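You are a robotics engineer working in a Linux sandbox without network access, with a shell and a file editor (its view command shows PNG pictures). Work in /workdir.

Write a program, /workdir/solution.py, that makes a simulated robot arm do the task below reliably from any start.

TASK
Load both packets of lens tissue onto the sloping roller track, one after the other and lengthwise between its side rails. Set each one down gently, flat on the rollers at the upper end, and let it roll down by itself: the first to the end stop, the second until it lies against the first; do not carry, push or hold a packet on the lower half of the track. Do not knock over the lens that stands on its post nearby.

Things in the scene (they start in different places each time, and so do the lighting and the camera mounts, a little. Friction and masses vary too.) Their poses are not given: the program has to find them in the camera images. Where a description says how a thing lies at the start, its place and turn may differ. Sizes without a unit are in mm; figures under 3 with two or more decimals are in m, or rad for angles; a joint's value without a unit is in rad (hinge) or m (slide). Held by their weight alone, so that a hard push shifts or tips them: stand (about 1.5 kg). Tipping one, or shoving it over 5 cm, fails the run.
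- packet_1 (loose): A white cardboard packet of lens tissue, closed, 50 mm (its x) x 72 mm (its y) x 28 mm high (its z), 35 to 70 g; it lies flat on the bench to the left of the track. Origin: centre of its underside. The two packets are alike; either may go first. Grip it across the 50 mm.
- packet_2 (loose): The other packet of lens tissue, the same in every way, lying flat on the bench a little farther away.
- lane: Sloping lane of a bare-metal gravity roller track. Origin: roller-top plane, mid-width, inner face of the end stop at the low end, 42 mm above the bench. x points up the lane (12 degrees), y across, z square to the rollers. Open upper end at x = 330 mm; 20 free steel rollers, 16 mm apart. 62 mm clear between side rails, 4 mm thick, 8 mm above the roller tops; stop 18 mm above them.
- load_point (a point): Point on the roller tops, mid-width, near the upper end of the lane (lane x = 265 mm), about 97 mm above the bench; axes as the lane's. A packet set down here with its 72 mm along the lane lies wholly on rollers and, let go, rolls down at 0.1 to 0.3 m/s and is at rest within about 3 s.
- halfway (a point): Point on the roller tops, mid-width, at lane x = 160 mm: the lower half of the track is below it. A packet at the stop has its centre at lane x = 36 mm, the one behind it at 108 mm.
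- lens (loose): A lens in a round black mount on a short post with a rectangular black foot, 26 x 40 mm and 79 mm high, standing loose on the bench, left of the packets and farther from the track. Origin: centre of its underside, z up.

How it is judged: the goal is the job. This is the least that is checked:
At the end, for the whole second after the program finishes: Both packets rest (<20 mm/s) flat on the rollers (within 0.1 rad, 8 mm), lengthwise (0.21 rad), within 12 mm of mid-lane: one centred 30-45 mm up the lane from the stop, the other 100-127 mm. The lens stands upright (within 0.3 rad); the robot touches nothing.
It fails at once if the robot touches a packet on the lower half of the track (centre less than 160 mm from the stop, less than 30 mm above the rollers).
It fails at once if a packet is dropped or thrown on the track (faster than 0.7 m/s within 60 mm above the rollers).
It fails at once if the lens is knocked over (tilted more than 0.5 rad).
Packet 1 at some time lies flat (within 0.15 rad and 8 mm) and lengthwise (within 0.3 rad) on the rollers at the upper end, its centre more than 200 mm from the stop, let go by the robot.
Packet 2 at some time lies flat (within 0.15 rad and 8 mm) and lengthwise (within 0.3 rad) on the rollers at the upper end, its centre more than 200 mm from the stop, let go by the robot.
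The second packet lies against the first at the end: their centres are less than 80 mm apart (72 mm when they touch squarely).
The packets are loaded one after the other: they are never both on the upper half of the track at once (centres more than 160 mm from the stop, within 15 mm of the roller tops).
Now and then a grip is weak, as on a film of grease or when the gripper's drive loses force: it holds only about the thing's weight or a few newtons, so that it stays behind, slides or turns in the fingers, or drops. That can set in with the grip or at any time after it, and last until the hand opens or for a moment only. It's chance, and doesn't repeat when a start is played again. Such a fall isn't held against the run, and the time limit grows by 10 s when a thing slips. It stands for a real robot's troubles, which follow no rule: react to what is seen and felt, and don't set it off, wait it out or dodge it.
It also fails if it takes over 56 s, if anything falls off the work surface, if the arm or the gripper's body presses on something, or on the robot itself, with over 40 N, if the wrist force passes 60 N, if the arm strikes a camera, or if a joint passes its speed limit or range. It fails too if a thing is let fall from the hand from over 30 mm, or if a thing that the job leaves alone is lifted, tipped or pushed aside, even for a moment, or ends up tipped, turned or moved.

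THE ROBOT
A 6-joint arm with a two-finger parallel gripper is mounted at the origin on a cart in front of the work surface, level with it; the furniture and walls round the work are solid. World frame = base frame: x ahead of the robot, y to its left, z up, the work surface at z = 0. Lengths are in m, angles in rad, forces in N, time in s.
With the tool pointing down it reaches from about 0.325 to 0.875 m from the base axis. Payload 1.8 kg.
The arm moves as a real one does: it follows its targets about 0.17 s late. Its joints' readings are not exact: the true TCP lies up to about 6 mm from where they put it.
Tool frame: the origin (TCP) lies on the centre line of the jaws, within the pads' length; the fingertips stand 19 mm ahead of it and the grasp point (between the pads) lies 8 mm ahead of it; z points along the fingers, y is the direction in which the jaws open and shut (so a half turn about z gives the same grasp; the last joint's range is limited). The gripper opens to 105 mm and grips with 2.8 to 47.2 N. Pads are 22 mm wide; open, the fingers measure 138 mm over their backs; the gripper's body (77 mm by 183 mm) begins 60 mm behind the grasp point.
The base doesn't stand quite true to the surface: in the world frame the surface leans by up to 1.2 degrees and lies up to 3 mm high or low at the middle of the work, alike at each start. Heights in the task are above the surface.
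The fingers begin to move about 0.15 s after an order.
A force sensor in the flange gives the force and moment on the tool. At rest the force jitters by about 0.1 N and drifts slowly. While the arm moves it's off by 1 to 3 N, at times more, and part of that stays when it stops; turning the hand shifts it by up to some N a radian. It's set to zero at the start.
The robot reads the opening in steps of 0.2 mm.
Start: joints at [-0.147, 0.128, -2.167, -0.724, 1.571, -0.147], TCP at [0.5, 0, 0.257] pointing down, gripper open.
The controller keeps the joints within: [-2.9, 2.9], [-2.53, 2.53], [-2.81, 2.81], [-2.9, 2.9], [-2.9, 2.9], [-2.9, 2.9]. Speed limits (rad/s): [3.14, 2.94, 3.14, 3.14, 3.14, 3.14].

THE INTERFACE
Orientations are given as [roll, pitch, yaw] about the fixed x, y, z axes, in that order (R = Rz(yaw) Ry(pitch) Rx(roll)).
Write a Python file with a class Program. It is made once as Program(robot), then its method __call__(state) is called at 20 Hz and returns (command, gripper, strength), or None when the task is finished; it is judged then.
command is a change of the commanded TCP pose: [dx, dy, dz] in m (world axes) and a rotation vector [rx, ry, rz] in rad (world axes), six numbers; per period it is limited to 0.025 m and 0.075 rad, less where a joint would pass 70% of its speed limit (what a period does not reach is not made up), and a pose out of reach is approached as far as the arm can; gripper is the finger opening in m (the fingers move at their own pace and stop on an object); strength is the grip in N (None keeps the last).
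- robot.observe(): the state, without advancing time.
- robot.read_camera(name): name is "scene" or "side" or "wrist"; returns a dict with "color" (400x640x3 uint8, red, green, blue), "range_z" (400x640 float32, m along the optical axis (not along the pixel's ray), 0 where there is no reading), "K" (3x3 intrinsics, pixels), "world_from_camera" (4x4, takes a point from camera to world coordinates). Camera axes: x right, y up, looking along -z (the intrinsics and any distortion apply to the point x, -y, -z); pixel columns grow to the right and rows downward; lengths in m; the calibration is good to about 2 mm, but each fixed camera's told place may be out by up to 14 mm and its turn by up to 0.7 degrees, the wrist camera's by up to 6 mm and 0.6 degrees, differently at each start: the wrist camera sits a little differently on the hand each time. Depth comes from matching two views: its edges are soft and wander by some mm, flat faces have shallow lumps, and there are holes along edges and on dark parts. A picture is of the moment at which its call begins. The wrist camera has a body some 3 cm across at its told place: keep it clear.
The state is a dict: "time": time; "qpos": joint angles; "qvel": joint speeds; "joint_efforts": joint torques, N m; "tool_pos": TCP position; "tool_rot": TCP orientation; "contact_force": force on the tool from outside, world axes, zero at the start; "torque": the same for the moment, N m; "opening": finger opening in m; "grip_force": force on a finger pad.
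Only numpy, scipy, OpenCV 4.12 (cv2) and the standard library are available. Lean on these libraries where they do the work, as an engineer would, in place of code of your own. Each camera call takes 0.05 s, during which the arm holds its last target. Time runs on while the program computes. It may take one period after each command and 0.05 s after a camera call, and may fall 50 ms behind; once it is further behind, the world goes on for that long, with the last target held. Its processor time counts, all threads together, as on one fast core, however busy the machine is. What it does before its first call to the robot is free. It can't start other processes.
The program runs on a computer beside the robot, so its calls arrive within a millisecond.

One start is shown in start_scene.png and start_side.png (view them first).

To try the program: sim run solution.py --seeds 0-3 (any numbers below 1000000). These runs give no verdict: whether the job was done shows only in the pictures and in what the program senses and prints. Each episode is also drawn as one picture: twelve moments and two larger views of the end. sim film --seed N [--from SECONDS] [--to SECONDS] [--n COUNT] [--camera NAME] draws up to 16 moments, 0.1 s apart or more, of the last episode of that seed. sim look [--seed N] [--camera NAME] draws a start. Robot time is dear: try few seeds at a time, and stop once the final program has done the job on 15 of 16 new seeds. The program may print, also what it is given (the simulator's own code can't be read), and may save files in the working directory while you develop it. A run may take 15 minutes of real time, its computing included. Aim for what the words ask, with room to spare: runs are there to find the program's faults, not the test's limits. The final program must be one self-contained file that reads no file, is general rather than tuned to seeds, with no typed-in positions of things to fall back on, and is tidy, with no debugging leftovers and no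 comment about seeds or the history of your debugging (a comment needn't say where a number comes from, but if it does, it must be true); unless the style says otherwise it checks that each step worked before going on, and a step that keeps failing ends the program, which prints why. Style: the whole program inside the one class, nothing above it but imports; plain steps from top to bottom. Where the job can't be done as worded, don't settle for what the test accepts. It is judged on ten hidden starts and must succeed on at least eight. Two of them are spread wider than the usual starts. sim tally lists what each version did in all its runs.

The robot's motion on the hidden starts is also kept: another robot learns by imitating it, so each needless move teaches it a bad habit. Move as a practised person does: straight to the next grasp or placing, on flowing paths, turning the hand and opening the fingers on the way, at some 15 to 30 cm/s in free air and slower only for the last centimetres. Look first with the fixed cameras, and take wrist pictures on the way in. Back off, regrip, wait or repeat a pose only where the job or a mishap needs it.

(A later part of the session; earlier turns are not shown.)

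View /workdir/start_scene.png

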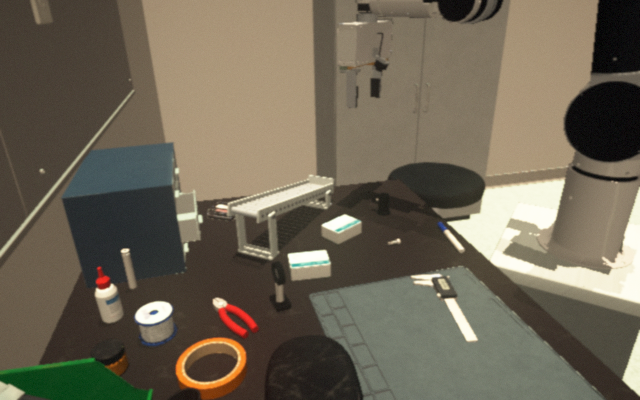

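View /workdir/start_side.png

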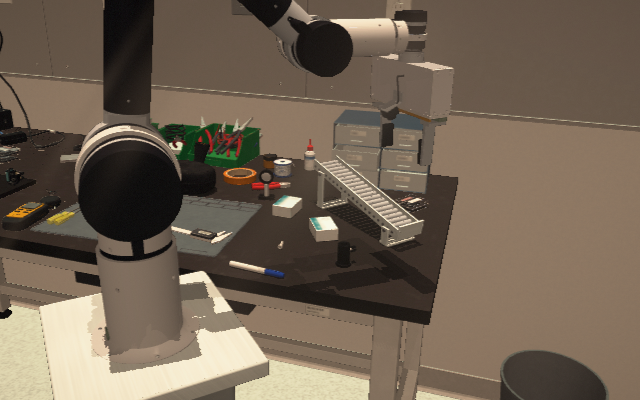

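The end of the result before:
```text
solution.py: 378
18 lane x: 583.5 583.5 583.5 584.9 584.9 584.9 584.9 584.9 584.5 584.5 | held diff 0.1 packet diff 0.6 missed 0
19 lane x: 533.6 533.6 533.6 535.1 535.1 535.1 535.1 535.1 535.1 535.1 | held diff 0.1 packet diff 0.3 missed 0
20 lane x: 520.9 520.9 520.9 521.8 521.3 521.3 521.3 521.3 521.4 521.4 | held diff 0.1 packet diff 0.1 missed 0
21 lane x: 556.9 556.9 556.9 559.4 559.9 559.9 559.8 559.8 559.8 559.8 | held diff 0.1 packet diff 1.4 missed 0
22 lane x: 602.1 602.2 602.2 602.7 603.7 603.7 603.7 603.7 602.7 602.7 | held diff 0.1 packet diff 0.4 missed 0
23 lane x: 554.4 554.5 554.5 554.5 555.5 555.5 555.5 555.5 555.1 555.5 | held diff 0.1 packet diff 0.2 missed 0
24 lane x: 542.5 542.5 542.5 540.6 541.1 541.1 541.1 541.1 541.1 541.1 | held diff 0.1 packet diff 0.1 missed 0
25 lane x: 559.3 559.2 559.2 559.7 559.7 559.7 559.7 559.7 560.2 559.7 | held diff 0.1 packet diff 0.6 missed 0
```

```bash
cd /workdir && wc -l solution.py && sed -n 1,480p solution.py
```

```bash
cd /workdir && sed -n 481,1000p solution.py
```

```text
999 solution.py
from itertools import product
from types import SimpleNamespace

import cv2
import numpy as np
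from scipy.spatial import KDTree
from scipy.spatial.transform import Rotation


class Program:
    """Loads two packets of lens tissue onto the roller track, one after the other.

    Poses are 4x4 matrices in the world frame. A packet's frame lies at its centre, with x along
    the 72 mm, y across the 50 mm and z out of the printed face. A grip is the tool's pose in the
    packet's frame. The steps are generators that yield one command for each period and return what
    went wrong, or None.
    """

    PERIOD = 0.05
    UP = np.array([0.0, 0.0, 1.0])

    # The things
    PACKET = np.array([0.072, 0.050, 0.028])
    SLOPE = np.radians(12)
    STOP_HEIGHT = 0.042       # roller tops at the stop, above the bench
    LANE_LENGTH = 0.330
    LOAD_X = 0.265
    HALFWAY_X = 0.160
    RAIL_Y = 0.033            # mid-lane to the middle of a rail
    RAIL_Z = 0.008
    LEGS_X = (0.035, 0.285)

    # The hand, in the tool frame
    TIP_Z = 0.019
    PAD_FRONT_X = 0.010       # the pads' side that faces the wrist camera
    PAD_ROOT_Z = -0.0265      # the pads' end that faces the gripper's body

    # The arm, as its joint readings and tool poses show it
    SHOULDER_HEIGHT = 0.277
    UPPER_ARM = 0.3936
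    FOREARM = 0.3211
    WRIST_LINK = 0.2037       # from joint 4 to where the axes of joints 5 and 6 cross
    WRIST_OFFSET = 0.0731     # that crossing's distance from the arm's plane
    HAND_LENGTH = 0.1972      # from that crossing to the TCP
    JOINT_RANGE = np.array([2.9, 2.53, 2.81, 2.9, 2.9, 2.9])

    # The handling
    MISHAPS = 7               # how many are put right before giving up
    PLAY = 0.024              # how much wider than the packet the fingers open
    STRENGTH = 20.0
    TIP_HEIGHT = 0.0115       # fingertips above a packet's underside, so that they clear the rails
    LEAST_DOUBT = 0.008       # how far either way the rails are sought, once the wrist camera has seen them
    SPEED = 0.27
    ACCELERATION = 0.9
    TURN_SPEED = 1.25
    JOINT_SPEED = 1.3

    def __init__(self, robot):
        self.robot = robot
        self.random = np.random.default_rng(0)
        self.state = None

        # What the survey finds
        self.camera_shift = np.zeros(3)       # correction to the wrist camera's told place, in the tool frame
        self.camera_place = None
        self.bench = None
        self.lane, self.lane_doubt = None, 0.025
        self.things = None
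        self.empty_side = None                # the side camera's picture of the empty track
        self.free_spot = None                 # where the first packet lay

        # How the job stands
        self.waiting = []                     # poses of the packets whose turn has not come
        self.packet = None                    # pose of the packet whose turn it is
        self.sighted = False                  # whether the wrist camera has confirmed that pose
        self.held = None                      # its pose in the tool frame, while it is in the hand
        self.taken_from = None
        self.loaded = 0
        self.mishaps = 0

        # What the arm is told
        self.target = None                    # the commanded pose
        self.goal = None                      # where the present move is to end
        self.opening = self.PACKET[1] + self.PLAY
        self.just_let_go = False

        self.steps = self.job()

    def __call__(self, state):
        self.state = state
        if self.held is not None:
            self.packet = self.tool(state) @ self.held
        try:
            return next(self.steps, None)
        except RuntimeError as reason:
            print(f"Stopped: {reason}.")
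            return None

    # ------------------------------------------------------------------ the job

    def job(self):
        self.survey()
        while True:
            if self.loaded < 2:
                trouble = yield from self.load_next_packet()
            else:
                trouble = yield from self.see_them_settle()
                if not trouble:
                    print("Both packets lie at the stop.")
                    return
            if trouble:
                yield from self.recover(trouble)

    def survey(self):
        """Finds the bench, the track, the packets and the things to keep clear of."""
        self.target = self.tool(self.state)
        scene, side, wrist = self.look("scene"), self.look("side"), self.look("wrist")
        self.correct_wrist_camera(wrist)
        for view in (scene, side, wrist):
            view.bench = self.fit_bench(view)
        self.bench, self.empty_side = wrist.bench, side

        lanes = [lane for lane in map(self.find_lane, (scene, side)) if lane is not None]
        if not lanes:
            raise RuntimeError("the fixed cameras do not show the track")
        lane = np.mean([lane for lane in lanes if self.distance(lane, lanes[0]) < 0.07], axis=0)
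        self.lane = self.lane_pose(lane[:2, 3], lane[:2, 0], self.bench)
        for _ in range(2):
            self.refine_lane(wrist)

        guesses = self.find_packets(scene)
        guesses += [guess for guess in self.find_packets(side)
                    if all(self.distance(guess, other) > 0.07 for other in guesses)]
        if len(guesses) < 2:
            raise RuntimeError("the fixed cameras do not show two packets")
        self.waiting = sorted(guesses[:2], key=lambda packet: self.distance(packet, self.target))
        self.refine_waiting(wrist)
        self.free_spot = self.rest_on_bench(self.waiting[0])
        self.things = self.find_things(scene)

    def load_next_packet(self):
        if self.packet is None:
            self.packet, self.sighted = self.waiting.pop(0), False
        grip = self.choose_grip()
        if grip is None:
            return (yield from self.lay_ready())
        trouble = yield from self.pick(grip)
        if not trouble:
            trouble = yield from self.check_track_is_free()
        if not trouble:
            trouble = yield from self.set_on_track()
        return trouble

    def pick(self, grip):
        """Goes to the packet, aiming with the wrist camera on the way in, and grips it."""
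        def aim():
            view = self.look("wrist")
            self.refine_waiting(view)
            if self.lane_doubt > self.LEAST_DOUBT:
                self.refine_lane(view)
            seen = self.see_packet(view, self.packet)
            if seen is not None:
                self.packet, self.sighted, self.goal = seen, True, seen @ grip

        def aim_last():
            aim()
            if not self.sighted:
                return "the packet is not where it was expected"
            if self.clearance(self.goal, self.opening)[0] < 0.001:
                return "the hand has less room than it seemed"

        width = abs(grip[:3, 1]) @ self.PACKET
        self.opening, self.goal = width + self.PLAY, self.packet @ grip
        trouble = yield from self.glide(leave=-0.02 * self.just_let_go * self.target[:3, 2],
                                        arrive=0.04 * self.goal[:3, 2], looks=[(0.12, aim), (0.06, aim_last)])
        if trouble:
            return trouble

        for _ in range(3):
            self.opening, firm = 0.0, 0
            for _ in range(14):
                yield self.order(self.target)
                firm = firm + 1 if self.state["grip_force"] > 0.7 * self.STRENGTH else 0
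                if firm == 2:
                    break
            if abs(self.state["opening"] - width) > 0.008:
                yield from self.let_go(width)
                return "the fingers did not close on the packet's sides"
            if firm == 2:
                self.held = np.linalg.inv(self.tool(self.state)) @ self.packet
                self.held[1, 3], self.taken_from = 0, self.packet
                return None
            print("The grip feels weak: gripping again.")
            yield from self.let_go(width)
        return "the grip stays weak"

    def check_track_is_free(self):
        """Makes sure that the packet loaded before has left the upper half of the track."""
        if self.loaded == 0 or self.on_track(self.packet):
            return None
        if not self.reaches_upper_half(self.see_row(self.look("side"))):
            return None
        if not self.reaches_upper_half((yield from self.watch_track())):
            return None
        yield from self.let_go(self.PACKET[1])
        self.waiting.append(self.packet)
        return self.note_stuck_packet()

    def set_on_track(self):
        """Carries the held packet to the load point, sets it on the rollers and lets go."""
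        def measure():
            view = self.look("wrist")
            seen = self.see_held(view)
            if seen is None:
                return "the packet is no longer seen between the fingers"
            self.held = seen
            self.refine_lane(view)
            self.refine_waiting(view)
            self.goal = self.hand_above(self.seat(facing), self.lane[:3, 2])

        def aim():
            before = self.held
            trouble = measure()
            if trouble:
                return trouble
            slid = abs(self.held[2, 3] - before[2, 3]) > 0.003 or abs(self.held[2, 0] - before[2, 0]) > 0.1
            if slid and abs(self.in_lane(self.target)[1]) > 0.06:
                return "the packet slides in the fingers"
            if not self.reachable(self.goal) or self.clearance(self.goal, self.state["opening"])[0] < 0.004:
                return "the packet cannot be set down as it is held"

        facing = self.choose_facing(self.target, self.held)
        self.goal = self.hand_above(self.seat(facing), self.lane[:3, 2])
        for lift in (0.025, 0.012, 0.012):
            trouble = yield from self.glide(leave=lift * self.UP, arrive=-lift * self.lane[:3, 2], end_speed=0.015,
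                                            looks=[(0.24, aim), (0.14, aim), (0.05, aim), (0.01, aim)])
            if not trouble:
                yield from self.lower(self.seat(facing), self.lane[:3, 2])
                trouble = measure()
            if trouble:
                return trouble

            # Let go only if the packet is seen to lie flat on the rollers between the rails.
            error = np.linalg.inv(self.seat(facing)) @ self.tool(self.state) @ self.held
            if abs(error[1, 3]) < 0.006 and error[2, 3] < 0.003 and error[2, 2] > np.cos(0.06):
                yield from self.let_go(self.PACKET[1])
                self.packet, self.loaded = None, self.loaded + 1
                return None
            print("The packet does not lie flat on the rollers yet.")
        return "the packet does not come to lie flat on the rollers"

    def see_them_settle(self):
        """Lifts the hand clear and watches until both packets lie still at the stop."""
        yield from self.back_out()
        row = yield from self.watch_track()
        if self.reaches_upper_half(row):
            return self.note_stuck_packet()
        if row is None or row[0] > 0.03 or abs(row[1] - row[0] - 2 * self.PACKET[0]) > 0.035:
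            raise RuntimeError("the packets do not lie together at the stop, and may not be touched there")
        return None

    # ------------------------------------------------------------------ mishaps

    def recover(self, trouble):
        """Puts down what is still in the hand, and finds out where the packet lies."""
        self.mishaps += 1
        if self.held is not None:
            spot = self.free_spot if self.on_track(self.taken_from) else self.taken_from
            level = self.axes(self.UP, spot[:3, 0] * np.copysign(1, spot[:3, 0] @ self.packet[:3, 0]))
            yield from self.put_down(self.rest_on_bench(self.pose(spot[:3, 3], level)))
        if self.mishaps > self.MISHAPS:
            raise RuntimeError(f"too many mishaps, the last being that {trouble}")
        print(f"Looking again, because {trouble}.")

        self.opening = max(self.opening, self.PACKET[1] + self.PLAY)
        yield from self.back_out()

        # Look from here, then from above the spot, then from either side of it.
        spot, away = self.packet[:3, 3], self.lane[:3, 1] * np.copysign(1, self.in_lane(self.packet)[1])
        for offset in (None, 0.0, 0.09, -0.15):
            if offset is not None:
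                self.goal = self.pose([*(spot + offset * away)[:2], 0.21], self.axes(-self.UP, self.target[:3, 0]))
                yield from self.glide()
            row = yield from self.watch_track()
            if row and not self.reaches_upper_half(row) and row[1] - row[0] > (self.loaded + 0.5) * self.PACKET[0]:
                print("The packet has rolled down the track.")
                self.packet, self.loaded = None, self.loaded + 1
                return
            found = self.search(self.look("wrist"), spot)
            if found is not None:
                self.packet, self.sighted = self.with_print_side(found), True
                return
        raise RuntimeError("the packet cannot be found where the hand may take it")

    def note_stuck_packet(self):
        """Gives the turn back to the packet that was loaded last."""
        self.packet, self.loaded = self.seat(0.0), self.loaded - 1
        return "a packet has not rolled down"

    def lay_ready(self):
        """Moves a packet that lies on the wrong face, or too close to something, to a free place."""
        grip, place = self.choose_turn_over()
        trouble = yield from self.pick(grip)
        if trouble:
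            return trouble
        yield from self.put_down(place)
        return "the packet had to be laid ready first"

    def put_down(self, place):
        """Lays the held packet on the bench, unless it is lost on the way."""
        self.goal = self.hand_above(place, self.UP)
        width = self.state["opening"]
        yield from self.glide(leave=0.005 * self.UP, arrive=-0.02 * self.UP, end_speed=0.015)
        if self.held is None:
            return
        yield from self.lower(place, self.UP)
        if self.distance(self.packet, place) > 0.028:
            raise RuntimeError("the packet cannot be put down on the bench")
        yield from self.let_go(width)

    # ------------------------------------------------------------------ planning

    def seat(self, facing):
        """The pose of a packet that lies at the load point, facing up the lane or down it."""
        return self.lane @ self.pose([self.LOAD_X, 0, self.PACKET[2] / 2], self.turn("z", facing))

    def hand_above(self, place, up):
        """The pose of the hand that has the held packet just above the place."""
        return self.pose(0.003 * up) @ place @ np.linalg.inv(self.held)

    def rest_on_bench(self, packet):
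        """The packet's pose, raised or lowered until it rests on the bench."""
        gap = self.height(packet[:3, 3], self.bench) - abs(packet[2, :3]) @ self.PACKET / 2
        return self.pose(-gap * self.UP) @ packet

    def choose_facing(self, hand, held):
        return min((0.0, np.pi), key=lambda facing: self.swing(hand, self.seat(facing) @ np.linalg.inv(held)))

    def choose_grip(self):
        """The plainest grip across the 50 mm that gives the hand room, leaning away from the track if need be."""
        if self.packet[2, 2] < 0.8:
            return None
        grips, leans = [], []
        for flip, pitch, roll in product((0, np.pi), np.radians(np.arange(-30, 31, 10)),
                                         np.radians(np.arange(-9, 10, 3))):
            tips = self.TIP_HEIGHT + 0.011 * abs(np.sin(pitch)) + 0.028 * abs(np.sin(roll)) - self.PACKET[2] / 2
            grips.append(self.pose([0, 0, tips + 0.006], self.turn("xyz", [np.pi + roll, pitch, flip]))
                         @ self.pose([0, 0, 0.006 - self.TIP_Z]))
            leans.append(2 * abs(pitch) + 7 * abs(roll))
        hands = self.packet @ grips
        seated = np.array([self.seat(facing) @ grips for facing in (0, np.pi)])
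        fits = self.clearance(seated, self.PACKET[1]).reshape(2, -1) > 0.001
        onward = np.where(fits, self.swing(hands, seated), np.inf).min(axis=0)
        efforts = self.swing(self.target, hands) + onward + leans
        room = self.room_on_way_in(hands, self.PACKET[1])
        for wanted in (0.008, 0.003):
            if np.isfinite(efforts[room > wanted]).any():
                return grips[np.argmin(np.where(room > wanted, efforts, np.inf))]
        return None

    def choose_turn_over(self):
        """The first grip and place of the fewest moves that leave the packet print up, with room to grip it."""
        grips, off_centre = [], []
        for (across, along), sign, shift, lean in product(((0, 1), (1, 0), (2, 0)), (1, -1), (0, 1, -1),
                                                          np.radians(np.arange(0, 360, 22.5))):
            jaws, length = sign * np.eye(3)[across], np.eye(3)[along]
            fingers = Rotation.from_rotvec(lean * jaws).apply(length)
            centre = shift * (self.PACKET[along] / 2 - 0.018) * length
            if (centre - 0.012 * fingers) @ length * shift < self.PACKET[along] / 2 - 0.009:
                grips.append(self.pose(centre - 0.02 * fingers, self.axes(fingers, np.cross(jaws, fingers))))
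                off_centre.append(abs(shift))
        grips = np.array(grips)
        widths = abs(grips[:, :3, 1]) @ self.PACKET

        # The packet could be laid on any face, at or beside the spot that the first packet has left free.
        away = self.lane[:3, 1] * np.copysign(1, self.in_lane(self.free_spot)[1])
        places = np.array([
            self.rest_on_bench(self.pose(shift * away) @ self.free_spot @ self.pose([0, 0, 0], self.turn("z", yaw) @ turn))
            for shift, yaw, turn in product((0, 0.04), (0, np.pi / 4), Rotation.create_group("O").as_matrix())])

        # Which grips are possible where it lies now, and which at each place.
        hands = np.concatenate([[self.packet], places])[:, None] @ grips
        possible = (abs(hands[..., 2, 1]) < 0.5) & self.reachable(hands)
        for width in np.unique(widths):
            tried = possible & (widths == width)
            possible[tried] = self.room_on_way_in(hands[tried], width) > 0.005
        here, there = possible[0], possible[1:]
        turning = abs(self.joints(hands[1:])[0] - self.joints(hands[0])[0]).sum(axis=-1)
        efforts = (self.swing(self.target, hands[0]) + self.swing(hands[0], hands[1:]) + turning
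                   + 2 * hands[0, :, 2, 2] + 2 * np.array(off_centre))

        # Work back from the places at which it is ready, through those that share a grip with them.
        plain = places @ self.pose([0, 0, 0.018], self.turn("x", np.pi))
        useful = (places[:, 2, 2] > 0.9) & (self.room_on_way_in(plain, self.PACKET[1]) > 0.01)
        for _ in range(3):
            options = np.where(useful[:, None] & there & here, efforts, np.inf)
            if np.isfinite(options.min()):
                place, grip = np.unravel_index(options.argmin(), options.shape)
                return grips[grip], places[place]
            useful = (there & there[useful].any(axis=0)).any(axis=1)
        raise RuntimeError("the packet lies where the hand cannot take it")

    def room_on_way_in(self, hands, width):
        hands = np.reshape(hands, (-1, 4, 4))
        return np.minimum(self.clearance(hands, width + self.PLAY),
                          self.clearance(hands @ self.pose([0, 0, -0.02]), width + self.PLAY))

    def joints(self, hands):
        """The joint angles for poses of the hand, and the height of joint 4."""
        x, z = hands[..., :3, 0], hands[..., :3, 2]
        wrist = hands[..., :3, 3] - self.HAND_LENGTH * z
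        radius = np.sqrt(np.maximum(wrist[..., 0] ** 2 + wrist[..., 1] ** 2 - self.WRIST_OFFSET ** 2, 0))
        q1 = np.arctan2(wrist[..., 1], wrist[..., 0]) - np.arctan2(self.WRIST_OFFSET, radius)
        ahead = np.stack([np.cos(q1), np.sin(q1), 0 * q1], axis=-1)
        rise = np.arctan2(np.sum(z * ahead, axis=-1), -z[..., 2])
        link = np.cos(rise)[..., None] * ahead + np.sin(rise)[..., None] * self.UP
        height = wrist[..., 2] - self.WRIST_LINK * np.sin(rise)
        out, up = radius - self.WRIST_LINK * np.cos(rise), height - self.SHOULDER_HEIGHT
        a, b = self.UPPER_ARM, self.FOREARM
        q3 = -np.arccos(np.clip((out ** 2 + up ** 2 - a ** 2 - b ** 2) / (2 * a * b), -1, 1))
        q2 = np.arctan2(out, up) + np.arctan2(b * np.sin(q3), a + b * np.cos(q3))
        q4 = np.pi / 2 - rise - q2 + q3
        q5 = np.pi / 2 + np.arcsin(np.clip(np.cross(ahead, z)[..., 2], -1, 1))
        q6 = np.arctan2(np.sum(x * np.cross(z, link), axis=-1), np.sum(x * link, axis=-1))
        return np.stack([q1, q2, q3, q4, q5, q6], axis=-1), height

    def reachable(self, hands):
        """Whether the arm can go to the poses and back out of them, its wrist well above the bench."""
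        joints, height = self.joints(np.array([hands, hands @ self.pose([0, 0, -0.06])]))
        inside = np.all(abs(joints) < self.JOINT_RANGE - [0.2, 0.2, 0.04, 0.3, 0.2, 0.2], axis=-1)
        return np.all(inside & (joints[..., 2] < -0.3) & (height > 0.11), axis=0) & (hands[..., 2, 2] < -0.65)

    def swing(self, starts, goals):
        """How far the last joint turns between poses of the hand; infinite if the arm cannot go there."""
        swing = abs(self.joints(goals)[0] - self.joints(starts)[0])[..., 5]
        return np.where(self.reachable(goals) & (swing < 2.6), swing, np.inf)

    def obstacles(self):
        """Balls that cover the track, the waiting packet and the other things, as rows of x, y, z and radius."""
        xs = np.arange(0, self.LANE_LENGTH + 0.001, 0.006)
        rails = list(product(xs, (-self.RAIL_Y, self.RAIL_Y), (self.RAIL_Z - 0.002, -0.016), [0.002]))
        rollers = list(product(xs[::2], (-0.015, 0.015), [-0.007], [0.007]))
        legs = [(x - drop * np.sin(self.SLOPE), y, -drop * np.cos(self.SLOPE), 0.009)
                for x, y in product(self.LEGS_X, (-0.034, 0.034))
                for drop in np.arange(0.012, self.STOP_HEIGHT + x * np.sin(self.SLOPE), 0.01)]
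        block = list(product(np.linspace(-0.028, 0.028, 5), (-0.017, 0, 0.017), [0.004], [0.012]))
        groups = [(self.lane, np.array(rails + rollers + legs))] + [(pose, np.array(block)) for pose in self.waiting]
        balls = [np.c_[local[:, :3] @ pose[:3, :3].T + pose[:3, 3], local[:, 3]] for pose, local in groups]
        return np.vstack(balls + [self.things]).astype(np.float32)

    def clearance(self, hands, opening, held=None):
        """For each pose of the hand, the least room that it, and any packet in it, has from the bench and obstacles."""
        finger = opening / 2 + 0.00825
        boxes = [(self.pose([0, finger, -0.0205]), [0.011, 0.00825, 0.0395]),
                 (self.pose([0, -finger, -0.0205]), [0.011, 0.00825, 0.0395]),
                 (self.pose([0, 0, -0.065]), [0.022, finger + 0.027, 0.005]),       # the fingers' carriages
                 (self.pose([0, 0, -0.120]), [0.022, 0.0915, 0.050]),               # the body
                 (self.pose([-0.038, 0, -0.076]), [0.018, 0.025, 0.024]),           # the block on its back
                 (self.pose(self.camera_place), [0.02, 0.02, 0.02])]
        if held is not None:
            boxes.append((held, self.PACKET / 2))
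        hands, balls = np.reshape(hands, (-1, 4, 4)), self.obstacles()
        low, high = hands[:, :3, 3].min(axis=0, initial=1), hands[:, :3, 3].max(axis=0, initial=-1)
        balls = balls[np.linalg.norm(balls[:, :3] - np.clip(balls[:, :3], low, high), axis=1) < 0.17]
        room = np.full(len(hands), 0.05)
        for box, half in boxes:
            frames, half = (hands @ box).astype(np.float32), np.float32(half)
            outside = np.maximum(abs((balls[:, :3] - frames[:, None, :3, 3]) @ frames[:, :3, :3]) - half, 0)
            from_balls = (np.sqrt(np.einsum("ijk,ijk->ij", outside, outside)) - balls[:, 3]).min(axis=1, initial=1)
            from_bench = self.height(frames[:, :3, 3], self.bench) - abs(frames[:, 2, :3]) @ half
            room = np.min([room, from_balls, from_bench + 0.002], axis=0)
        return room

    def arch(self, start, goal, leave, arrive, level, u):
        """Poses along a path: straight out (u from 0 to 1), over an arch (1 to 2), straight in (2 to 3)."""
        u = np.atleast_1d(u)[:, None]
        a, d = start[:3, 3] + leave, goal[:3, 3] - arrive
        bend = 0.28 * np.linalg.norm(d - a)
        b = a + bend * self.unit(leave) if leave.any() else a
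        c = d - bend * self.unit(arrive) if arrive.any() else d
```

```text
        b, c = (np.r_[point[:2], max(point[2], level)] for point in (b, c))
        t = np.clip(u - 1, 0, 1)
        poses = np.tile(np.eye(4), (len(u), 1, 1))
        poses[:, :3, 3] = ((1 - t) ** 3 * a + 3 * t * (1 - t) ** 2 * b + 3 * t ** 2 * (1 - t) * c + t ** 3 * d
                           - np.clip(1 - u, 0, 1) * leave + np.clip(u - 2, 0, 1) * arrive)
        share = np.clip(t / 0.9, 0, 1)
        turn = Rotation.from_matrix(goal[:3, :3] @ start[:3, :3].T).as_rotvec()
        poses[:, :3, :3] = Rotation.from_rotvec(share ** 2 * (3 - 2 * share) * turn).as_matrix() @ start[:3, :3]
        return poses

    def arch_level(self, start, goal, leave, arrive):
        """The level of the lowest arch that passes everything with room to spare."""
        opening = self.opening if self.held is None else self.state["opening"]
        rooms = {}
        for level in min(start[2, 3], goal[2, 3]) + np.arange(0, 0.26, 0.025):
            poses = self.arch(start, goal, leave, arrive, level, np.linspace(1, 2, 17))
            room = self.clearance(poses, opening, self.held)
            rooms[level] = room.min() - np.any(abs(self.joints(poses)[0]) > self.JOINT_RANGE - 0.02)
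            if rooms[level] >= min(0.018, room[0] - 0.001, room[-1] - 0.001):
                break
        return max(rooms, key=rooms.get)

    def timetable(self, poses, end_speed):
        """When to pass each pose, and how far it then is to the end."""
        steps = np.diff(poses[:, :3, 3], axis=0)
        turns = Rotation.from_matrix(poses[1:, :3, :3] @ poses[:-1, :3, :3].transpose(0, 2, 1)).magnitude()
        lengths = np.maximum(np.linalg.norm(steps, axis=1), 0.02 * turns + 1e-7)
        left = np.r_[np.cumsum(lengths[::-1])[::-1], 0]
        bends = np.linalg.norm(np.cross(steps[1:], steps[:-1]), axis=1) / (lengths[1:] * lengths[:-1])
        radii = (lengths[1:] + lengths[:-1]) / 2 / (bends + 1e-9)
        joint_turns = abs(np.diff(self.joints(poses)[0], axis=0)).max(axis=1)
        least_times = np.maximum(turns / self.TURN_SPEED, joint_turns / self.JOINT_SPEED) + 1e-9
        speeds = np.min([np.r_[0, lengths / least_times],
                         np.r_[0, np.sqrt(self.ACCELERATION * radii), end_speed],
                         np.minimum(self.SPEED, end_speed + 4.5 * left)], axis=0)
        for i in range(len(lengths)):
            speeds[i + 1] = min(speeds[i + 1], np.sqrt(speeds[i] ** 2 + 2 * self.ACCELERATION * lengths[i]))
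        for i in reversed(range(len(lengths))):
            speeds[i] = min(speeds[i], np.sqrt(speeds[i + 1] ** 2 + 2 * self.ACCELERATION * lengths[i]))
        return np.r_[0, np.cumsum(2 * lengths / (speeds[1:] + speeds[:-1]))], left

    # ------------------------------------------------------------------ moving

    def glide(self, leave=np.zeros(3), arrive=np.zeros(3), looks=(), end_speed=0.03):
        """Moves to self.goal along one flowing path. Returns what went wrong, or None.

        Each look is a distance from the end and a function to call there, which may shift self.goal.
        """
        start, goal, self.just_let_go = self.target, self.goal, False
        level = self.arch_level(start, goal, leave, arrive)
        us = np.linspace(0, 3, 91)
        times, left = self.timetable(self.arch(start, goal, leave, arrive, level, us), end_speed)
        looks = [look for look in looks if look[0] < left[0] + 0.06]
        clock, looked = 0.0, False
        while clock < times[-1] or self.distance(self.target, self.goal) > 0.0005:
            if clock > times[-1] + 1.5:
                return "the arm cannot reach its goal"

            # A picture holds the target for a period; the steps before and after it make that up.
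            due = bool(looks) and clock > 0.25 and np.interp(clock + 1.5 * self.PERIOD, times, left) <= looks[0][0]
            clock += self.PERIOD * (1 + 0.5 * due + 0.5 * looked)
            goal, before, looked = self.blend(goal, self.goal, 0.4), self.target, due
            yield self.order(self.arch(start, goal, leave, arrive, level, np.interp(clock, times, us))[0])

            heading = self.target[:3, 3] - before[:3, 3]
            if self.state["contact_force"] @ heading < -15 * np.linalg.norm(heading):
                yield from self.ease_off(0.004 * self.unit(self.state["contact_force"]))
                return "the hand ran into something"
            if self.held is not None and self.state["opening"] < abs(self.held[1, :3]) @ self.PACKET - 0.01:
                self.held, still_to_descend = None, max(0, self.state["tool_pos"][2] - self.target[2, 3])
                yield self.order(self.pose(still_to_descend * self.UP) @ self.target)
                return "the packet slipped out of the hand"
            trouble = looks.pop(0)[1]() if due else None
            if trouble:
                return trouble
        return None

    def lower(self, place, up):
        """Lowers the held packet the last millimetres, until it is felt to rest or must be resting."""
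        pushes, step = [], 0.0
        for _ in range(25):
            gap = (self.packet[:3, 3] - place[:3, 3]) @ up
            pushes.append(self.state["contact_force"] @ up)
            push = pushes[-1] - np.median(pushes[:5])
            if push > 3 or (push > 1.2 and gap < 0.002) or gap < -0.0015:
                break
            step = np.clip(0.15 * gap, 0.0003, 0.001)
            yield self.order(self.pose(-step * up) @ self.target)
        # Take back the steps that the lagging arm has not made yet.
        yield self.order(self.pose(3 * step * up) @ self.target)

    def let_go(self, width):
        self.opening, self.held, self.just_let_go = width + self.PLAY, None, True
        for step in range(20):
            yield self.order(self.target)
            if step >= 2 and self.state["opening"] > width + 0.002:
                return
        raise RuntimeError("the fingers do not open")

    def back_out(self):
        """Draws the open hand straight back, if it has just let go or is close to something."""
        if self.just_let_go or self.clearance(self.target, self.opening)[0] < 0.048:
            back = -0.06 * self.target[:3, 2]
            self.goal = self.pose(back) @ self.target
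            yield from self.glide(leave=back, end_speed=0.05)

    def watch_track(self):
        """Waits until nothing moves on the track. Returns the row that then lies on it."""
        view = self.look("side")
        for _ in range(14):
            yield from self.wait(0.3)
            before, view = view, self.look("side")
            changed = cv2.absdiff(cv2.blur(view.color, (3, 3)), cv2.blur(before.color, (3, 3))).max(axis=2) > 20
            if np.sum(changed & self.over_lane(view)) < 8:
                break
        return self.see_row(view)

    def ease_off(self, shift):
        """Brings the target back to where the hand really is, to take the pressure off."""
        pose = self.pose(self.state["tool_pos"] + shift, self.target[:3, :3])
        for _ in range(3):
            yield self.order(pose)

    def wait(self, seconds):
        for _ in range(round(seconds / self.PERIOD)):
            yield self.order(self.target)

    def order(self, pose):
        """The command that takes the arm's target towards the pose, kept to what the controller carries out in full."""
        shift = pose[:3, 3] - self.target[:3, 3]
        turn = Rotation.from_matrix(pose[:3, :3] @ self.target[:3, :3].T).as_rotvec()
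        now, then = self.joints(np.array([self.target, pose]))[0]
        share = 1 / max(1, np.linalg.norm(shift) / 0.024, np.linalg.norm(turn) / 0.074, abs(then - now).max() / 0.098)
        if np.any((abs(now + share * (then - now)) > self.JOINT_RANGE - 0.015) & (abs(then) > abs(now))):
            share = 0.0
        self.target = self.blend(self.target, pose, share)
        return np.r_[shift, turn] * share, self.opening, self.STRENGTH

    # ------------------------------------------------------------------ seeing

    def look(self, name):
        """A picture, with a world point for every pixel."""
        state = self.robot.observe()
        shot = self.robot.read_camera(name)
        K, depth = shot["K"], shot["range_z"]
        view = SimpleNamespace(K=K, color=shot["color"], depth=depth, valid=depth > 0, bench=self.bench,
                               camera=np.array(shot["world_from_camera"]), tool=self.tool(state),
                               opening=state["opening"])
        if name == "wrist":
            view.camera[:3, 3] += view.tool[:3, :3] @ self.camera_shift
        across = ((np.arange(depth.shape[1]) - K[0, 2]) / K[0, 0]).astype(np.float32)
        down = ((np.arange(depth.shape[0]) - K[1, 2]) / K[1, 1]).astype(np.float32)
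        view.points = cv2.transform(cv2.merge([across * depth, -down[:, None] * depth, -depth]), view.camera[:3])
        return view

    def correct_wrist_camera(self, view):
        """Finds how far the wrist camera's told place is out, from where it sees the open fingers."""
        x, y, z = self.inside(view.tool, view.points)[view.valid].T
        errors = []
        for side in (-1, 1):
            stem_y = self.peak(y[(abs(side * y - view.opening / 2 - 0.009) < 0.015) & (abs(z + 0.047) < 0.008)])
            pad = abs(side * (stem_y - y) - 0.005) < 0.003
            root_z = self.peak(z[pad & (abs(z - self.PAD_ROOT_Z) < 0.012)])
            front_x = self.peak(x[pad & (abs(z - root_z - 0.02) < 0.016) & (abs(x - self.PAD_FRONT_X) < 0.01)])
            errors.append([front_x - self.PAD_FRONT_X, stem_y, root_z - self.PAD_ROOT_Z])
        self.camera_shift = -np.mean(errors, axis=0)
        shift = view.tool[:3, :3] @ self.camera_shift
        view.camera[:3, 3] += shift
        view.points += shift.astype(np.float32)
        self.camera_place = (np.linalg.inv(view.tool) @ view.camera)[:3, 3]

    def fit_bench(self, view):
        """The bench as the plane z = a x + b y + c."""
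        points = view.points[::4, ::4][view.valid[::4, ::4]].astype(float)
        points = points[self.in_reach(points) & (abs(points[:, 2]) < 0.035)]
        terms = np.c_[points[:, :2], np.ones(len(points))]
        plane = np.array([0, 0, np.median(points[:, 2])])
        for tolerance in (0.015, 0.008, 0.004, 0.003, 0.002):
            on = abs(terms @ plane - points[:, 2]) < tolerance
            plane = np.linalg.lstsq(terms[on], points[on, 2], rcond=None)[0]
        return plane

    def find_lane(self, view):
        """A rough pose of the lane: each point votes for where the stop would be if it lay on the slope."""
        height = self.height(view.points, view.bench)
        band = view.valid & (height > 0.036) & (height < 0.125) & self.in_reach(view.points)
        x, y, height = self.highest(np.c_[view.points[band][:, :2], height[band]], 0.008).T
        run = (height - self.STOP_HEIGHT) / np.tan(self.SLOPE)
        best = (0, None, None)
        for yaw in np.radians(np.arange(0, 360, 3)):
            c, s = np.cos(yaw), np.sin(yaw)
            cells = (np.c_[x * c + y * s - run, y * c - x * s] * 100 + 150).astype(int)
            votes = np.bincount(cells @ [300, 1], minlength=300 * 300).reshape(300, 300)
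            votes = cv2.boxFilter(votes.astype(np.float32), -1, (7, 3), normalize=False)
            if votes.max() > best[0]:
                along, across = (np.array(divmod(votes.argmax(), 300)) - 149.5) / 100
                best = (votes.max(), [along * c - across * s, along * s + across * c], [c, s])
        return self.lane_pose(best[1], best[2], view.bench) if best[0] > 120 else None

    def lane_pose(self, stop, heading, bench):
        up = self.unit([-bench[0], -bench[1], 1])
        across = self.unit(np.cross(up, [*heading, 0]))
        along = np.cos(self.SLOPE) * np.cross(across, up) + np.sin(self.SLOPE) * up
        return self.pose([*stop, bench @ [*stop, 1] + self.STOP_HEIGHT], self.axes(np.cross(along, across), along))

    def refine_lane(self, view):
        """Corrects the lane's height from the rollers' depth, and its line from the rails' bright tops."""
        x, y, z = cv2.split(self.inside(self.lane, view.points))
        in_front = view.valid & (z > 0.016 + self.lane_doubt / 2)
        hidden = cv2.dilate(in_front.astype(np.uint8), np.ones((11, 11), np.uint8))
        rollers = (view.valid & (hidden == 0) & (abs(y) < 0.022) & (x > 0.13) & (x < 0.31)
                   & (abs(z) < 0.004 + self.lane_doubt / 2))
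        rise = float(np.percentile(z[rollers], 85)) if rollers.sum() > 3000 else 0.0
        lane = self.lane = self.lane @ self.pose([0, 0, rise])

        # Sideways motion blurs the rails; such a picture is used only while there is no better one.
        lag = (self.target - view.tool)[:3] @ [0.05, 0, 0.05, 1]
        if abs(lag @ lane[:3, 1]) > 0.006 and self.lane_doubt <= self.LEAST_DOUBT:
            return

        # Redraw the picture on the plane of the rails' tops, leaving out what is hidden.
        step = 0.0005
        xs, ys = np.arange(0.01, 0.325, 0.002), step * np.arange(-180, 180)
        grid = np.stack(np.broadcast_arrays(xs[:, None], ys, self.RAIL_Z), axis=-1).astype(np.float32)
        u, v = self.project(view, cv2.transform(grid, lane[:3]))
        clear = cv2.remap(1 - hidden, u, v, cv2.INTER_NEAREST).astype(np.float32)
        grey = cv2.blur(cv2.remap(view.color[..., 1].astype(np.float32), u, v, cv2.INTER_LINEAR), (3, 1))
        seen = np.roll(clear, 3, 1) * np.roll(clear, -3, 1)
        fall = (np.roll(grey, 3, 1) - np.roll(grey, -3, 1)) * seen

        # Slide and turn the rails' four edges over it until they match.
        outer, inner = round((self.RAIL_Y + 0.002) / step), round((self.RAIL_Y - 0.002) / step)
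        match = (np.roll(fall, -outer, 1) - np.roll(fall, outer, 1)
                 + 0.5 * (np.roll(fall, inner, 1) - np.roll(fall, -inner, 1)))
        middle = len(ys) // 2
        rails = seen[:, middle - outer] + seen[:, middle + outer]
        if rails.sum() < 25:
            return
        pivot = np.average(xs, weights=rails)
        long_enough = np.sqrt(np.average((xs - pivot) ** 2, weights=rails)) > 0.035
        yaws = 5 * self.lane_doubt * np.linspace(-1, 1, 41) if long_enough else np.zeros(1)
        shifts = np.arange(-round(self.lane_doubt / step), round(self.lane_doubt / step) + 1)
        columns = middle + np.rint(yaws[:, None] * (xs - pivot) / step).astype(int)
        scores = match[np.arange(len(xs))[:, None], columns[..., None] + shifts].sum(axis=1)
        i, j = np.unravel_index(scores.argmax(), scores.shape)
        if scores[i, j] < 40 * rails.sum():
            return
        turn = Rotation.from_rotvec(yaws[i] * lane[2, :3]).as_matrix()
        self.lane = lane @ self.pose([pivot, shifts[j] * step, 0], turn) @ self.pose([-pivot, 0, 0])

        # The stop is where the slope has come down to its known height.
        if long_enough and self.lane_doubt > self.LEAST_DOUBT:
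            too_high = self.height(self.lane[:3, 3], self.bench) - self.STOP_HEIGHT
            self.lane = self.lane @ self.pose([-too_high / np.sin(self.SLOPE), 0, 0])
            self.lane_doubt = max(self.LEAST_DOUBT, self.lane_doubt / 2)

    def find_packets(self, view):
        """Rough poses of up to two packets on the bench: pale blocks with a teal band along their length."""
        height = self.height(view.points, view.bench)
        block = self.pale(view) & (height > 0.014) & (height < 0.04) & self.in_reach(view.points)
        points, teal, eye = view.points[block], self.teal(view.color[block]), view.camera[:3, 3]
        on_top = points + (eye - points) * ((self.PACKET[2] - height[block]) / (eye[2] - points[:, 2]))[:, None]
        band, white = on_top[teal, :2], points[~teal, :2]
        found = []
        while len(found) < 2 and len(band) >= 12:
            centre = band[KDTree(band).query_ball_point(band, 0.04, return_length=True).argmax()]
            mine = np.linalg.norm(band - centre, axis=1) < 0.055
            if mine.sum() >= 12 and np.sum(np.linalg.norm(white - centre, axis=1) < 0.05) > 1.5 * mine.sum():
                dx, dy = cv2.fitLine(band[mine].astype(np.float32), cv2.DIST_HUBER, 0.003, 0.001, 0.01).ravel()[:2]
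                for _ in range(3):
                    centre = white[np.linalg.norm(white - centre, axis=1) < 0.05].mean(axis=0)
                found.append(self.rest_on_bench(self.pose([*centre, 0], self.axes(self.UP, [dx, dy, 0]))))
            band = band[~mine & (np.linalg.norm(band - centre, axis=1) > 0.055)]
        return found

    def find_things(self, view):
        """Columns of balls that cover whatever else stands on the bench, the lens among it."""
        window = np.ones((3, 3), np.uint8)
        nearest = cv2.erode(np.where(view.valid, view.depth, np.float32(9)), window)
        smeared = cv2.dilate(view.depth, window) - nearest > 0.02
        height = self.height(view.points, view.bench)
        x, y, _ = cv2.split(self.inside(self.lane, view.points))
        track = (abs(y) < 0.07) & (abs(x - self.LANE_LENGTH / 2) < self.LANE_LENGTH / 2 + 0.04)
        mask = view.valid & ~smeared & ~track & (height > 0.02) & (height < 0.2) & self.in_reach(view.points)
        tops = self.highest(np.c_[view.points[mask][:, :2], height[mask]], 0.012)
        for packet in self.waiting:
            tops = tops[(np.linalg.norm(tops[:, :2] - packet[:2, 3], axis=1) > 0.075) | (tops[:, 2] > 0.04)]
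        balls = [(x, y, self.bench @ [x, y, 1] + z, 0.012) for x, y, top in tops for z in np.arange(top, 0, -0.025)[:3]]
        return np.reshape(balls, (-1, 4))

    def refine_waiting(self, view):
        for index, guess in enumerate(self.waiting):
            seen = self.see_packet(view, guess)
            if seen is not None:
                self.waiting[index] = seen

    def see_packet(self, view, guess, any_face=False):
        """The exact pose of a packet that lies near the guess, or None if its upper face is not wholly in view."""
        near = cv2.inRange(view.points, guess[:3, 3] - 0.07, guess[:3, 3] + 0.07) > 0
        face = self.fit_face(view, near & self.loose(view, guess), self.UP)
        if face is None:
            return None
        normal, points = face
        frame = self.pose(points.mean(axis=0), self.axes(normal, [1, 0, 0]))
        flat = (points - frame[:3, 3]) @ frame[:3, :2]
        (cx, cy), (length, width), angle = cv2.minAreaRect(flat.astype(np.float32))
        if length < width:
            length, width, angle = width, length, angle + 90
        frame = frame @ self.pose([cx, cy, 0], self.turn("z", np.radians(angle)))

        # The face's size tells which of the packet's axes lie along it, across it and out of it.
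        for order in ([0, 1, 2], [0, 2, 1], [1, 2, 0]):
            size = self.PACKET[order]
            expected = any_face or abs(normal @ guess[:3, order[2]]) > 0.8
            if expected and max(abs(length - size[0]), abs(width - size[1])) < 0.006:
                axes = frame[:3, np.argsort(order)]
                axes = axes * np.copysign(1, np.sum(axes * guess[:3, :3], axis=0))
                packet = self.pose(frame[:3, 3] - normal * size[2] / 2, self.axes(axes[:, 2], axes[:, 0]))
                if packet[2, 3] > self.rest_on_bench(packet)[2, 3] - 0.008:
                    return packet
        return None

    def see_held(self, view):
        """The pose of the held packet in the tool frame, or None if it is not seen there."""
        guess = view.tool @ self.held
        x, y, z = cv2.split(self.inside(guess, view.points))
        mask = view.valid & ~self.on_hand(view) & (abs(x) < 0.055) & (abs(y) < 0.021) & (abs(z - 0.012) < 0.02)
        face = self.fit_face(view, mask, guess[:3, 2])
        if face is None:
            return None
        normal, points = face[0] @ view.tool[:3, :3], (face[1] - view.tool[:3, 3]) @ view.tool[:3, :3]
        along = self.unit(np.cross(normal, [0, 1, 0]))
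        front, top = np.percentile(points @ along, 99.5), points.mean(axis=0) @ normal
        centre = np.linalg.solve([along, normal, [0, 1, 0]], [front - self.PACKET[0] / 2, top - self.PACKET[2] / 2, 0])
        return self.pose(centre, self.axes(normal, along * np.sign(along @ self.held[:3, 0])))

    def search(self, view, spot):
        """A stray packet near the spot that the hand may take, or None."""
        for blob in self.blobs(self.loose(view) & self.pale(view), 500):
            guess = self.pose(np.median(view.points[blob & view.valid], axis=0))
            if np.linalg.norm(guess[:2, 3] - spot[:2]) > 0.25:
                continue
            found = self.see_packet(view, guess, any_face=True)
            if found is not None and not (self.on_track(found) and self.in_lane(found)[0] < self.HALFWAY_X + 0.015):
                return found
        return None

    def with_print_side(self, packet):
        """The packet's pose with z out of the printed face, going by which cameras see the teal band."""
        vote = 0.0
        for view in map(self.look, ("wrist", "scene", "side")):
            on_packet = view.valid & np.all(abs(self.inside(packet, view.points)) < self.PACKET / 2 + 0.015, axis=2)
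            on_packet &= ~self.on_waiting(view)
            facing = packet[:3, 2] @ self.unit(view.camera[:3, 3] - packet[:3, 3])
            vote += facing * (1.0 if self.teal(view.color[on_packet]).sum() > max(15, 0.03 * on_packet.sum()) else -0.2)
        return packet if vote > 0 else packet @ self.pose([0, 0, 0], self.turn("x", np.pi))

    def see_row(self, view):
        """Where along the lane the packets on the track begin and end, or None if it is empty."""
        new = self.over_lane(view) & (self.empty_side.depth - view.depth > 0.025)
        new = cv2.morphologyEx(new.astype(np.uint8), cv2.MORPH_OPEN, np.ones((3, 3), np.uint8)) > 0
        if new.sum() < 80:
            return None
        low, high = np.percentile(self.inside(self.lane, view.points)[new][:, 0], [10, 90])
        return low - (high - low) / 8, high + (high - low) / 8

    def over_lane(self, view):
        """The side camera's pixels that show the rollers or what lies on them."""
        middle = (self.lane @ [self.HALFWAY_X, 0, 0, 1])[:2]
        too_high = (self.empty_side.bench - self.bench) @ [*middle, 1]
        x, y, z = cv2.split(self.inside(self.pose(too_high * self.UP) @ self.lane, view.points))
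        return (view.valid & (abs(y) < 0.04) & (abs(z - 0.025) < 0.035) & (abs(x - self.LANE_LENGTH / 2) < 0.19)
                & ~self.on_hand(view))

    def reaches_upper_half(self, row):
        return row is not None and row[1] > self.HALFWAY_X + self.PACKET[0] / 2

    def fit_face(self, view, mask, towards):
        """The largest flat patch in the mask that faces the given way: its normal and its points."""
        points = view.points[mask]
        if len(points) < 300:
            return None
        sample = points[self.random.integers(len(points), size=600)]
        a, b, c = sample.reshape(3, -1, 3)
        normals = np.cross(b - a, c - a)
        normals /= np.linalg.norm(normals, axis=1, keepdims=True) + 1e-12
        support = (abs(sample @ normals.T - np.sum(a * normals, axis=1)) < 0.001).sum(axis=0)
        best = np.argmax(support * (abs(normals @ towards) > 0.65))
        centre, normal = a[best], normals[best]
        for _ in range(3):
            on = abs((points - centre) @ normal) < 0.0015
            if on.sum() < 200:
                return None
            centre, normal = points[on].mean(axis=0), np.linalg.eigh(np.cov(points[on].T))[1][:, 0]
        face = np.zeros_like(mask)
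        face[mask] = on
        patch = next(self.blobs(face, 200), None)
        if patch is None:
            return None
        points = view.points[patch & face]
        normal = normal * np.sign(normal @ towards)
        return normal, points - np.outer((points - centre) @ normal, normal)

    def loose(self, view, sought=None):
        """The pixels that may show the packet sought: raised, and not on the hand, track or other packet."""
        x, y, z = cv2.split(self.inside(self.lane, view.points))
        track = (abs(y) < 0.044) & (abs(z + 0.007) < 0.019) & (abs(x - self.LANE_LENGTH / 2) < 0.175)
        raised = self.height(view.points, view.bench) > 0.01
        return view.valid & raised & ~track & ~self.on_hand(view) & ~self.on_waiting(view, sought)

    def on_waiting(self, view, sought=None):
        mask = np.zeros_like(view.valid)
        for packet in self.waiting:
            if packet is not sought:
                half = self.PACKET / 2 + 0.003
                mask |= cv2.inRange(self.inside(packet, view.points), -half, half) > 0
        return mask

    def pale(self, view):
        """The pixels that are clearly brighter than the bench."""
        green = view.color[..., 1]
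        bench = view.valid[::8, ::8] & (abs(self.height(view.points[::8, ::8], view.bench)) < 0.005)
        return view.valid & (green > 30 + (np.percentile(green[::8, ::8][bench], 20) if bench.any() else 50))

    def on_hand(self, view):
        x, y, z = cv2.split(self.inside(view.tool, view.points))
        fingers = (abs(x) < 0.015) & (abs(abs(y) - view.opening / 2 - 0.009) < 0.012) & (z < self.TIP_Z + 0.003)
        return fingers | ((z < -0.045) & (abs(x) < 0.06) & (abs(y) < 0.11))

    @staticmethod
    def teal(color):
        red, green, blue = np.moveaxis(color.astype(np.float32), -1, 0)
        return (np.minimum(green, 1.15 * blue) > 1.15 * red) & (green > 0.92 * blue) & (blue > 0.65 * green)

    @staticmethod
    def blobs(mask, least):
        """The mask's connected parts, largest first, with pinholes filled and thin fringes trimmed."""
        mask = cv2.morphologyEx(mask.astype(np.uint8), cv2.MORPH_CLOSE, np.ones((3, 3), np.uint8))
        mask = cv2.morphologyEx(mask, cv2.MORPH_OPEN, np.ones((5, 5), np.uint8))
        _, labels, stats, _ = cv2.connectedComponentsWithStats(mask)
        areas = stats[1:, cv2.CC_STAT_AREA]
        return (labels == 1 + i for i in np.argsort(-areas) if areas[i] >= least)

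    @staticmethod
    def project(view, points):
        """The pixel columns and rows at which an array of world points is seen."""
        x, y, z = cv2.split(cv2.transform(points, np.linalg.inv(view.camera)[:3]))
        K, z = view.K.astype(np.float32), np.minimum(z, -0.01)
        return K[0, 2] - K[0, 0] * x / z, K[1, 2] + K[1, 1] * y / z

    # ------------------------------------------------------------------ geometry

    def tool(self, state):
        return self.pose(state["tool_pos"], self.turn("xyz", state["tool_rot"]))

    def in_lane(self, pose):
        return (np.linalg.inv(self.lane) @ pose)[:3, 3]

    def on_track(self, packet):
        _, y, z = self.in_lane(packet)
        return abs(y) < 0.06 and z > 0

    def blend(self, a, b, share):
        turn = Rotation.from_matrix(b[:3, :3] @ a[:3, :3].T).as_rotvec()
        return self.pose(a[:3, 3] + share * (b[:3, 3] - a[:3, 3]),
                         Rotation.from_rotvec(share * turn).as_matrix() @ a[:3, :3])

    def axes(self, z, near_x):
        y = self.unit(np.cross(z, near_x))
        return np.c_[np.cross(y, z), y, z]

    @staticmethod
    def pose(position, rotation=np.eye(3)):
        pose = np.eye(4)
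        pose[:3, :3], pose[:3, 3] = rotation, position
        return pose

    @staticmethod
    def turn(axes, angles):
        return Rotation.from_euler(axes, angles).as_matrix()

    @staticmethod
    def distance(a, b):
        return np.linalg.norm(a[:3, 3] - b[:3, 3])

    @staticmethod
    def unit(vector):
        return np.asarray(vector, float) / np.linalg.norm(vector)

    @staticmethod
    def inside(frame, points):
        """An image of world points, expressed in the frame."""
        return cv2.transform(points, np.linalg.inv(frame)[:3])

    @staticmethod
    def height(points, bench):
        a, b, c = bench.tolist()
        return points[..., 2] - a * points[..., 0] - b * points[..., 1] - c

    @staticmethod
    def in_reach(points):
        return (abs(np.hypot(points[..., 0], points[..., 1]) - 0.6) < 0.33) & (points[..., 0] > 0)

    @staticmethod
    def highest(points, cell):
        """The highest point in each cell of a level grid."""
        points = points[np.argsort(-points[:, 2])]
        cells = np.floor(points[:, :2] / cell).astype(int) @ [10000, 1]
        return points[np.unique(cells, return_index=True)[1]]

    @staticmethod
    def peak(values):
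        """Where the values crowd most closely."""
        if len(values) < 30:
            raise RuntimeError("the wrist camera does not show the fingers")
        values = np.sort(values)
        crowd = np.searchsorted(values, values + 0.002) - np.arange(len(values))
        first = crowd.argmax()
        return float(values[first:first + crowd[first]].mean())
```

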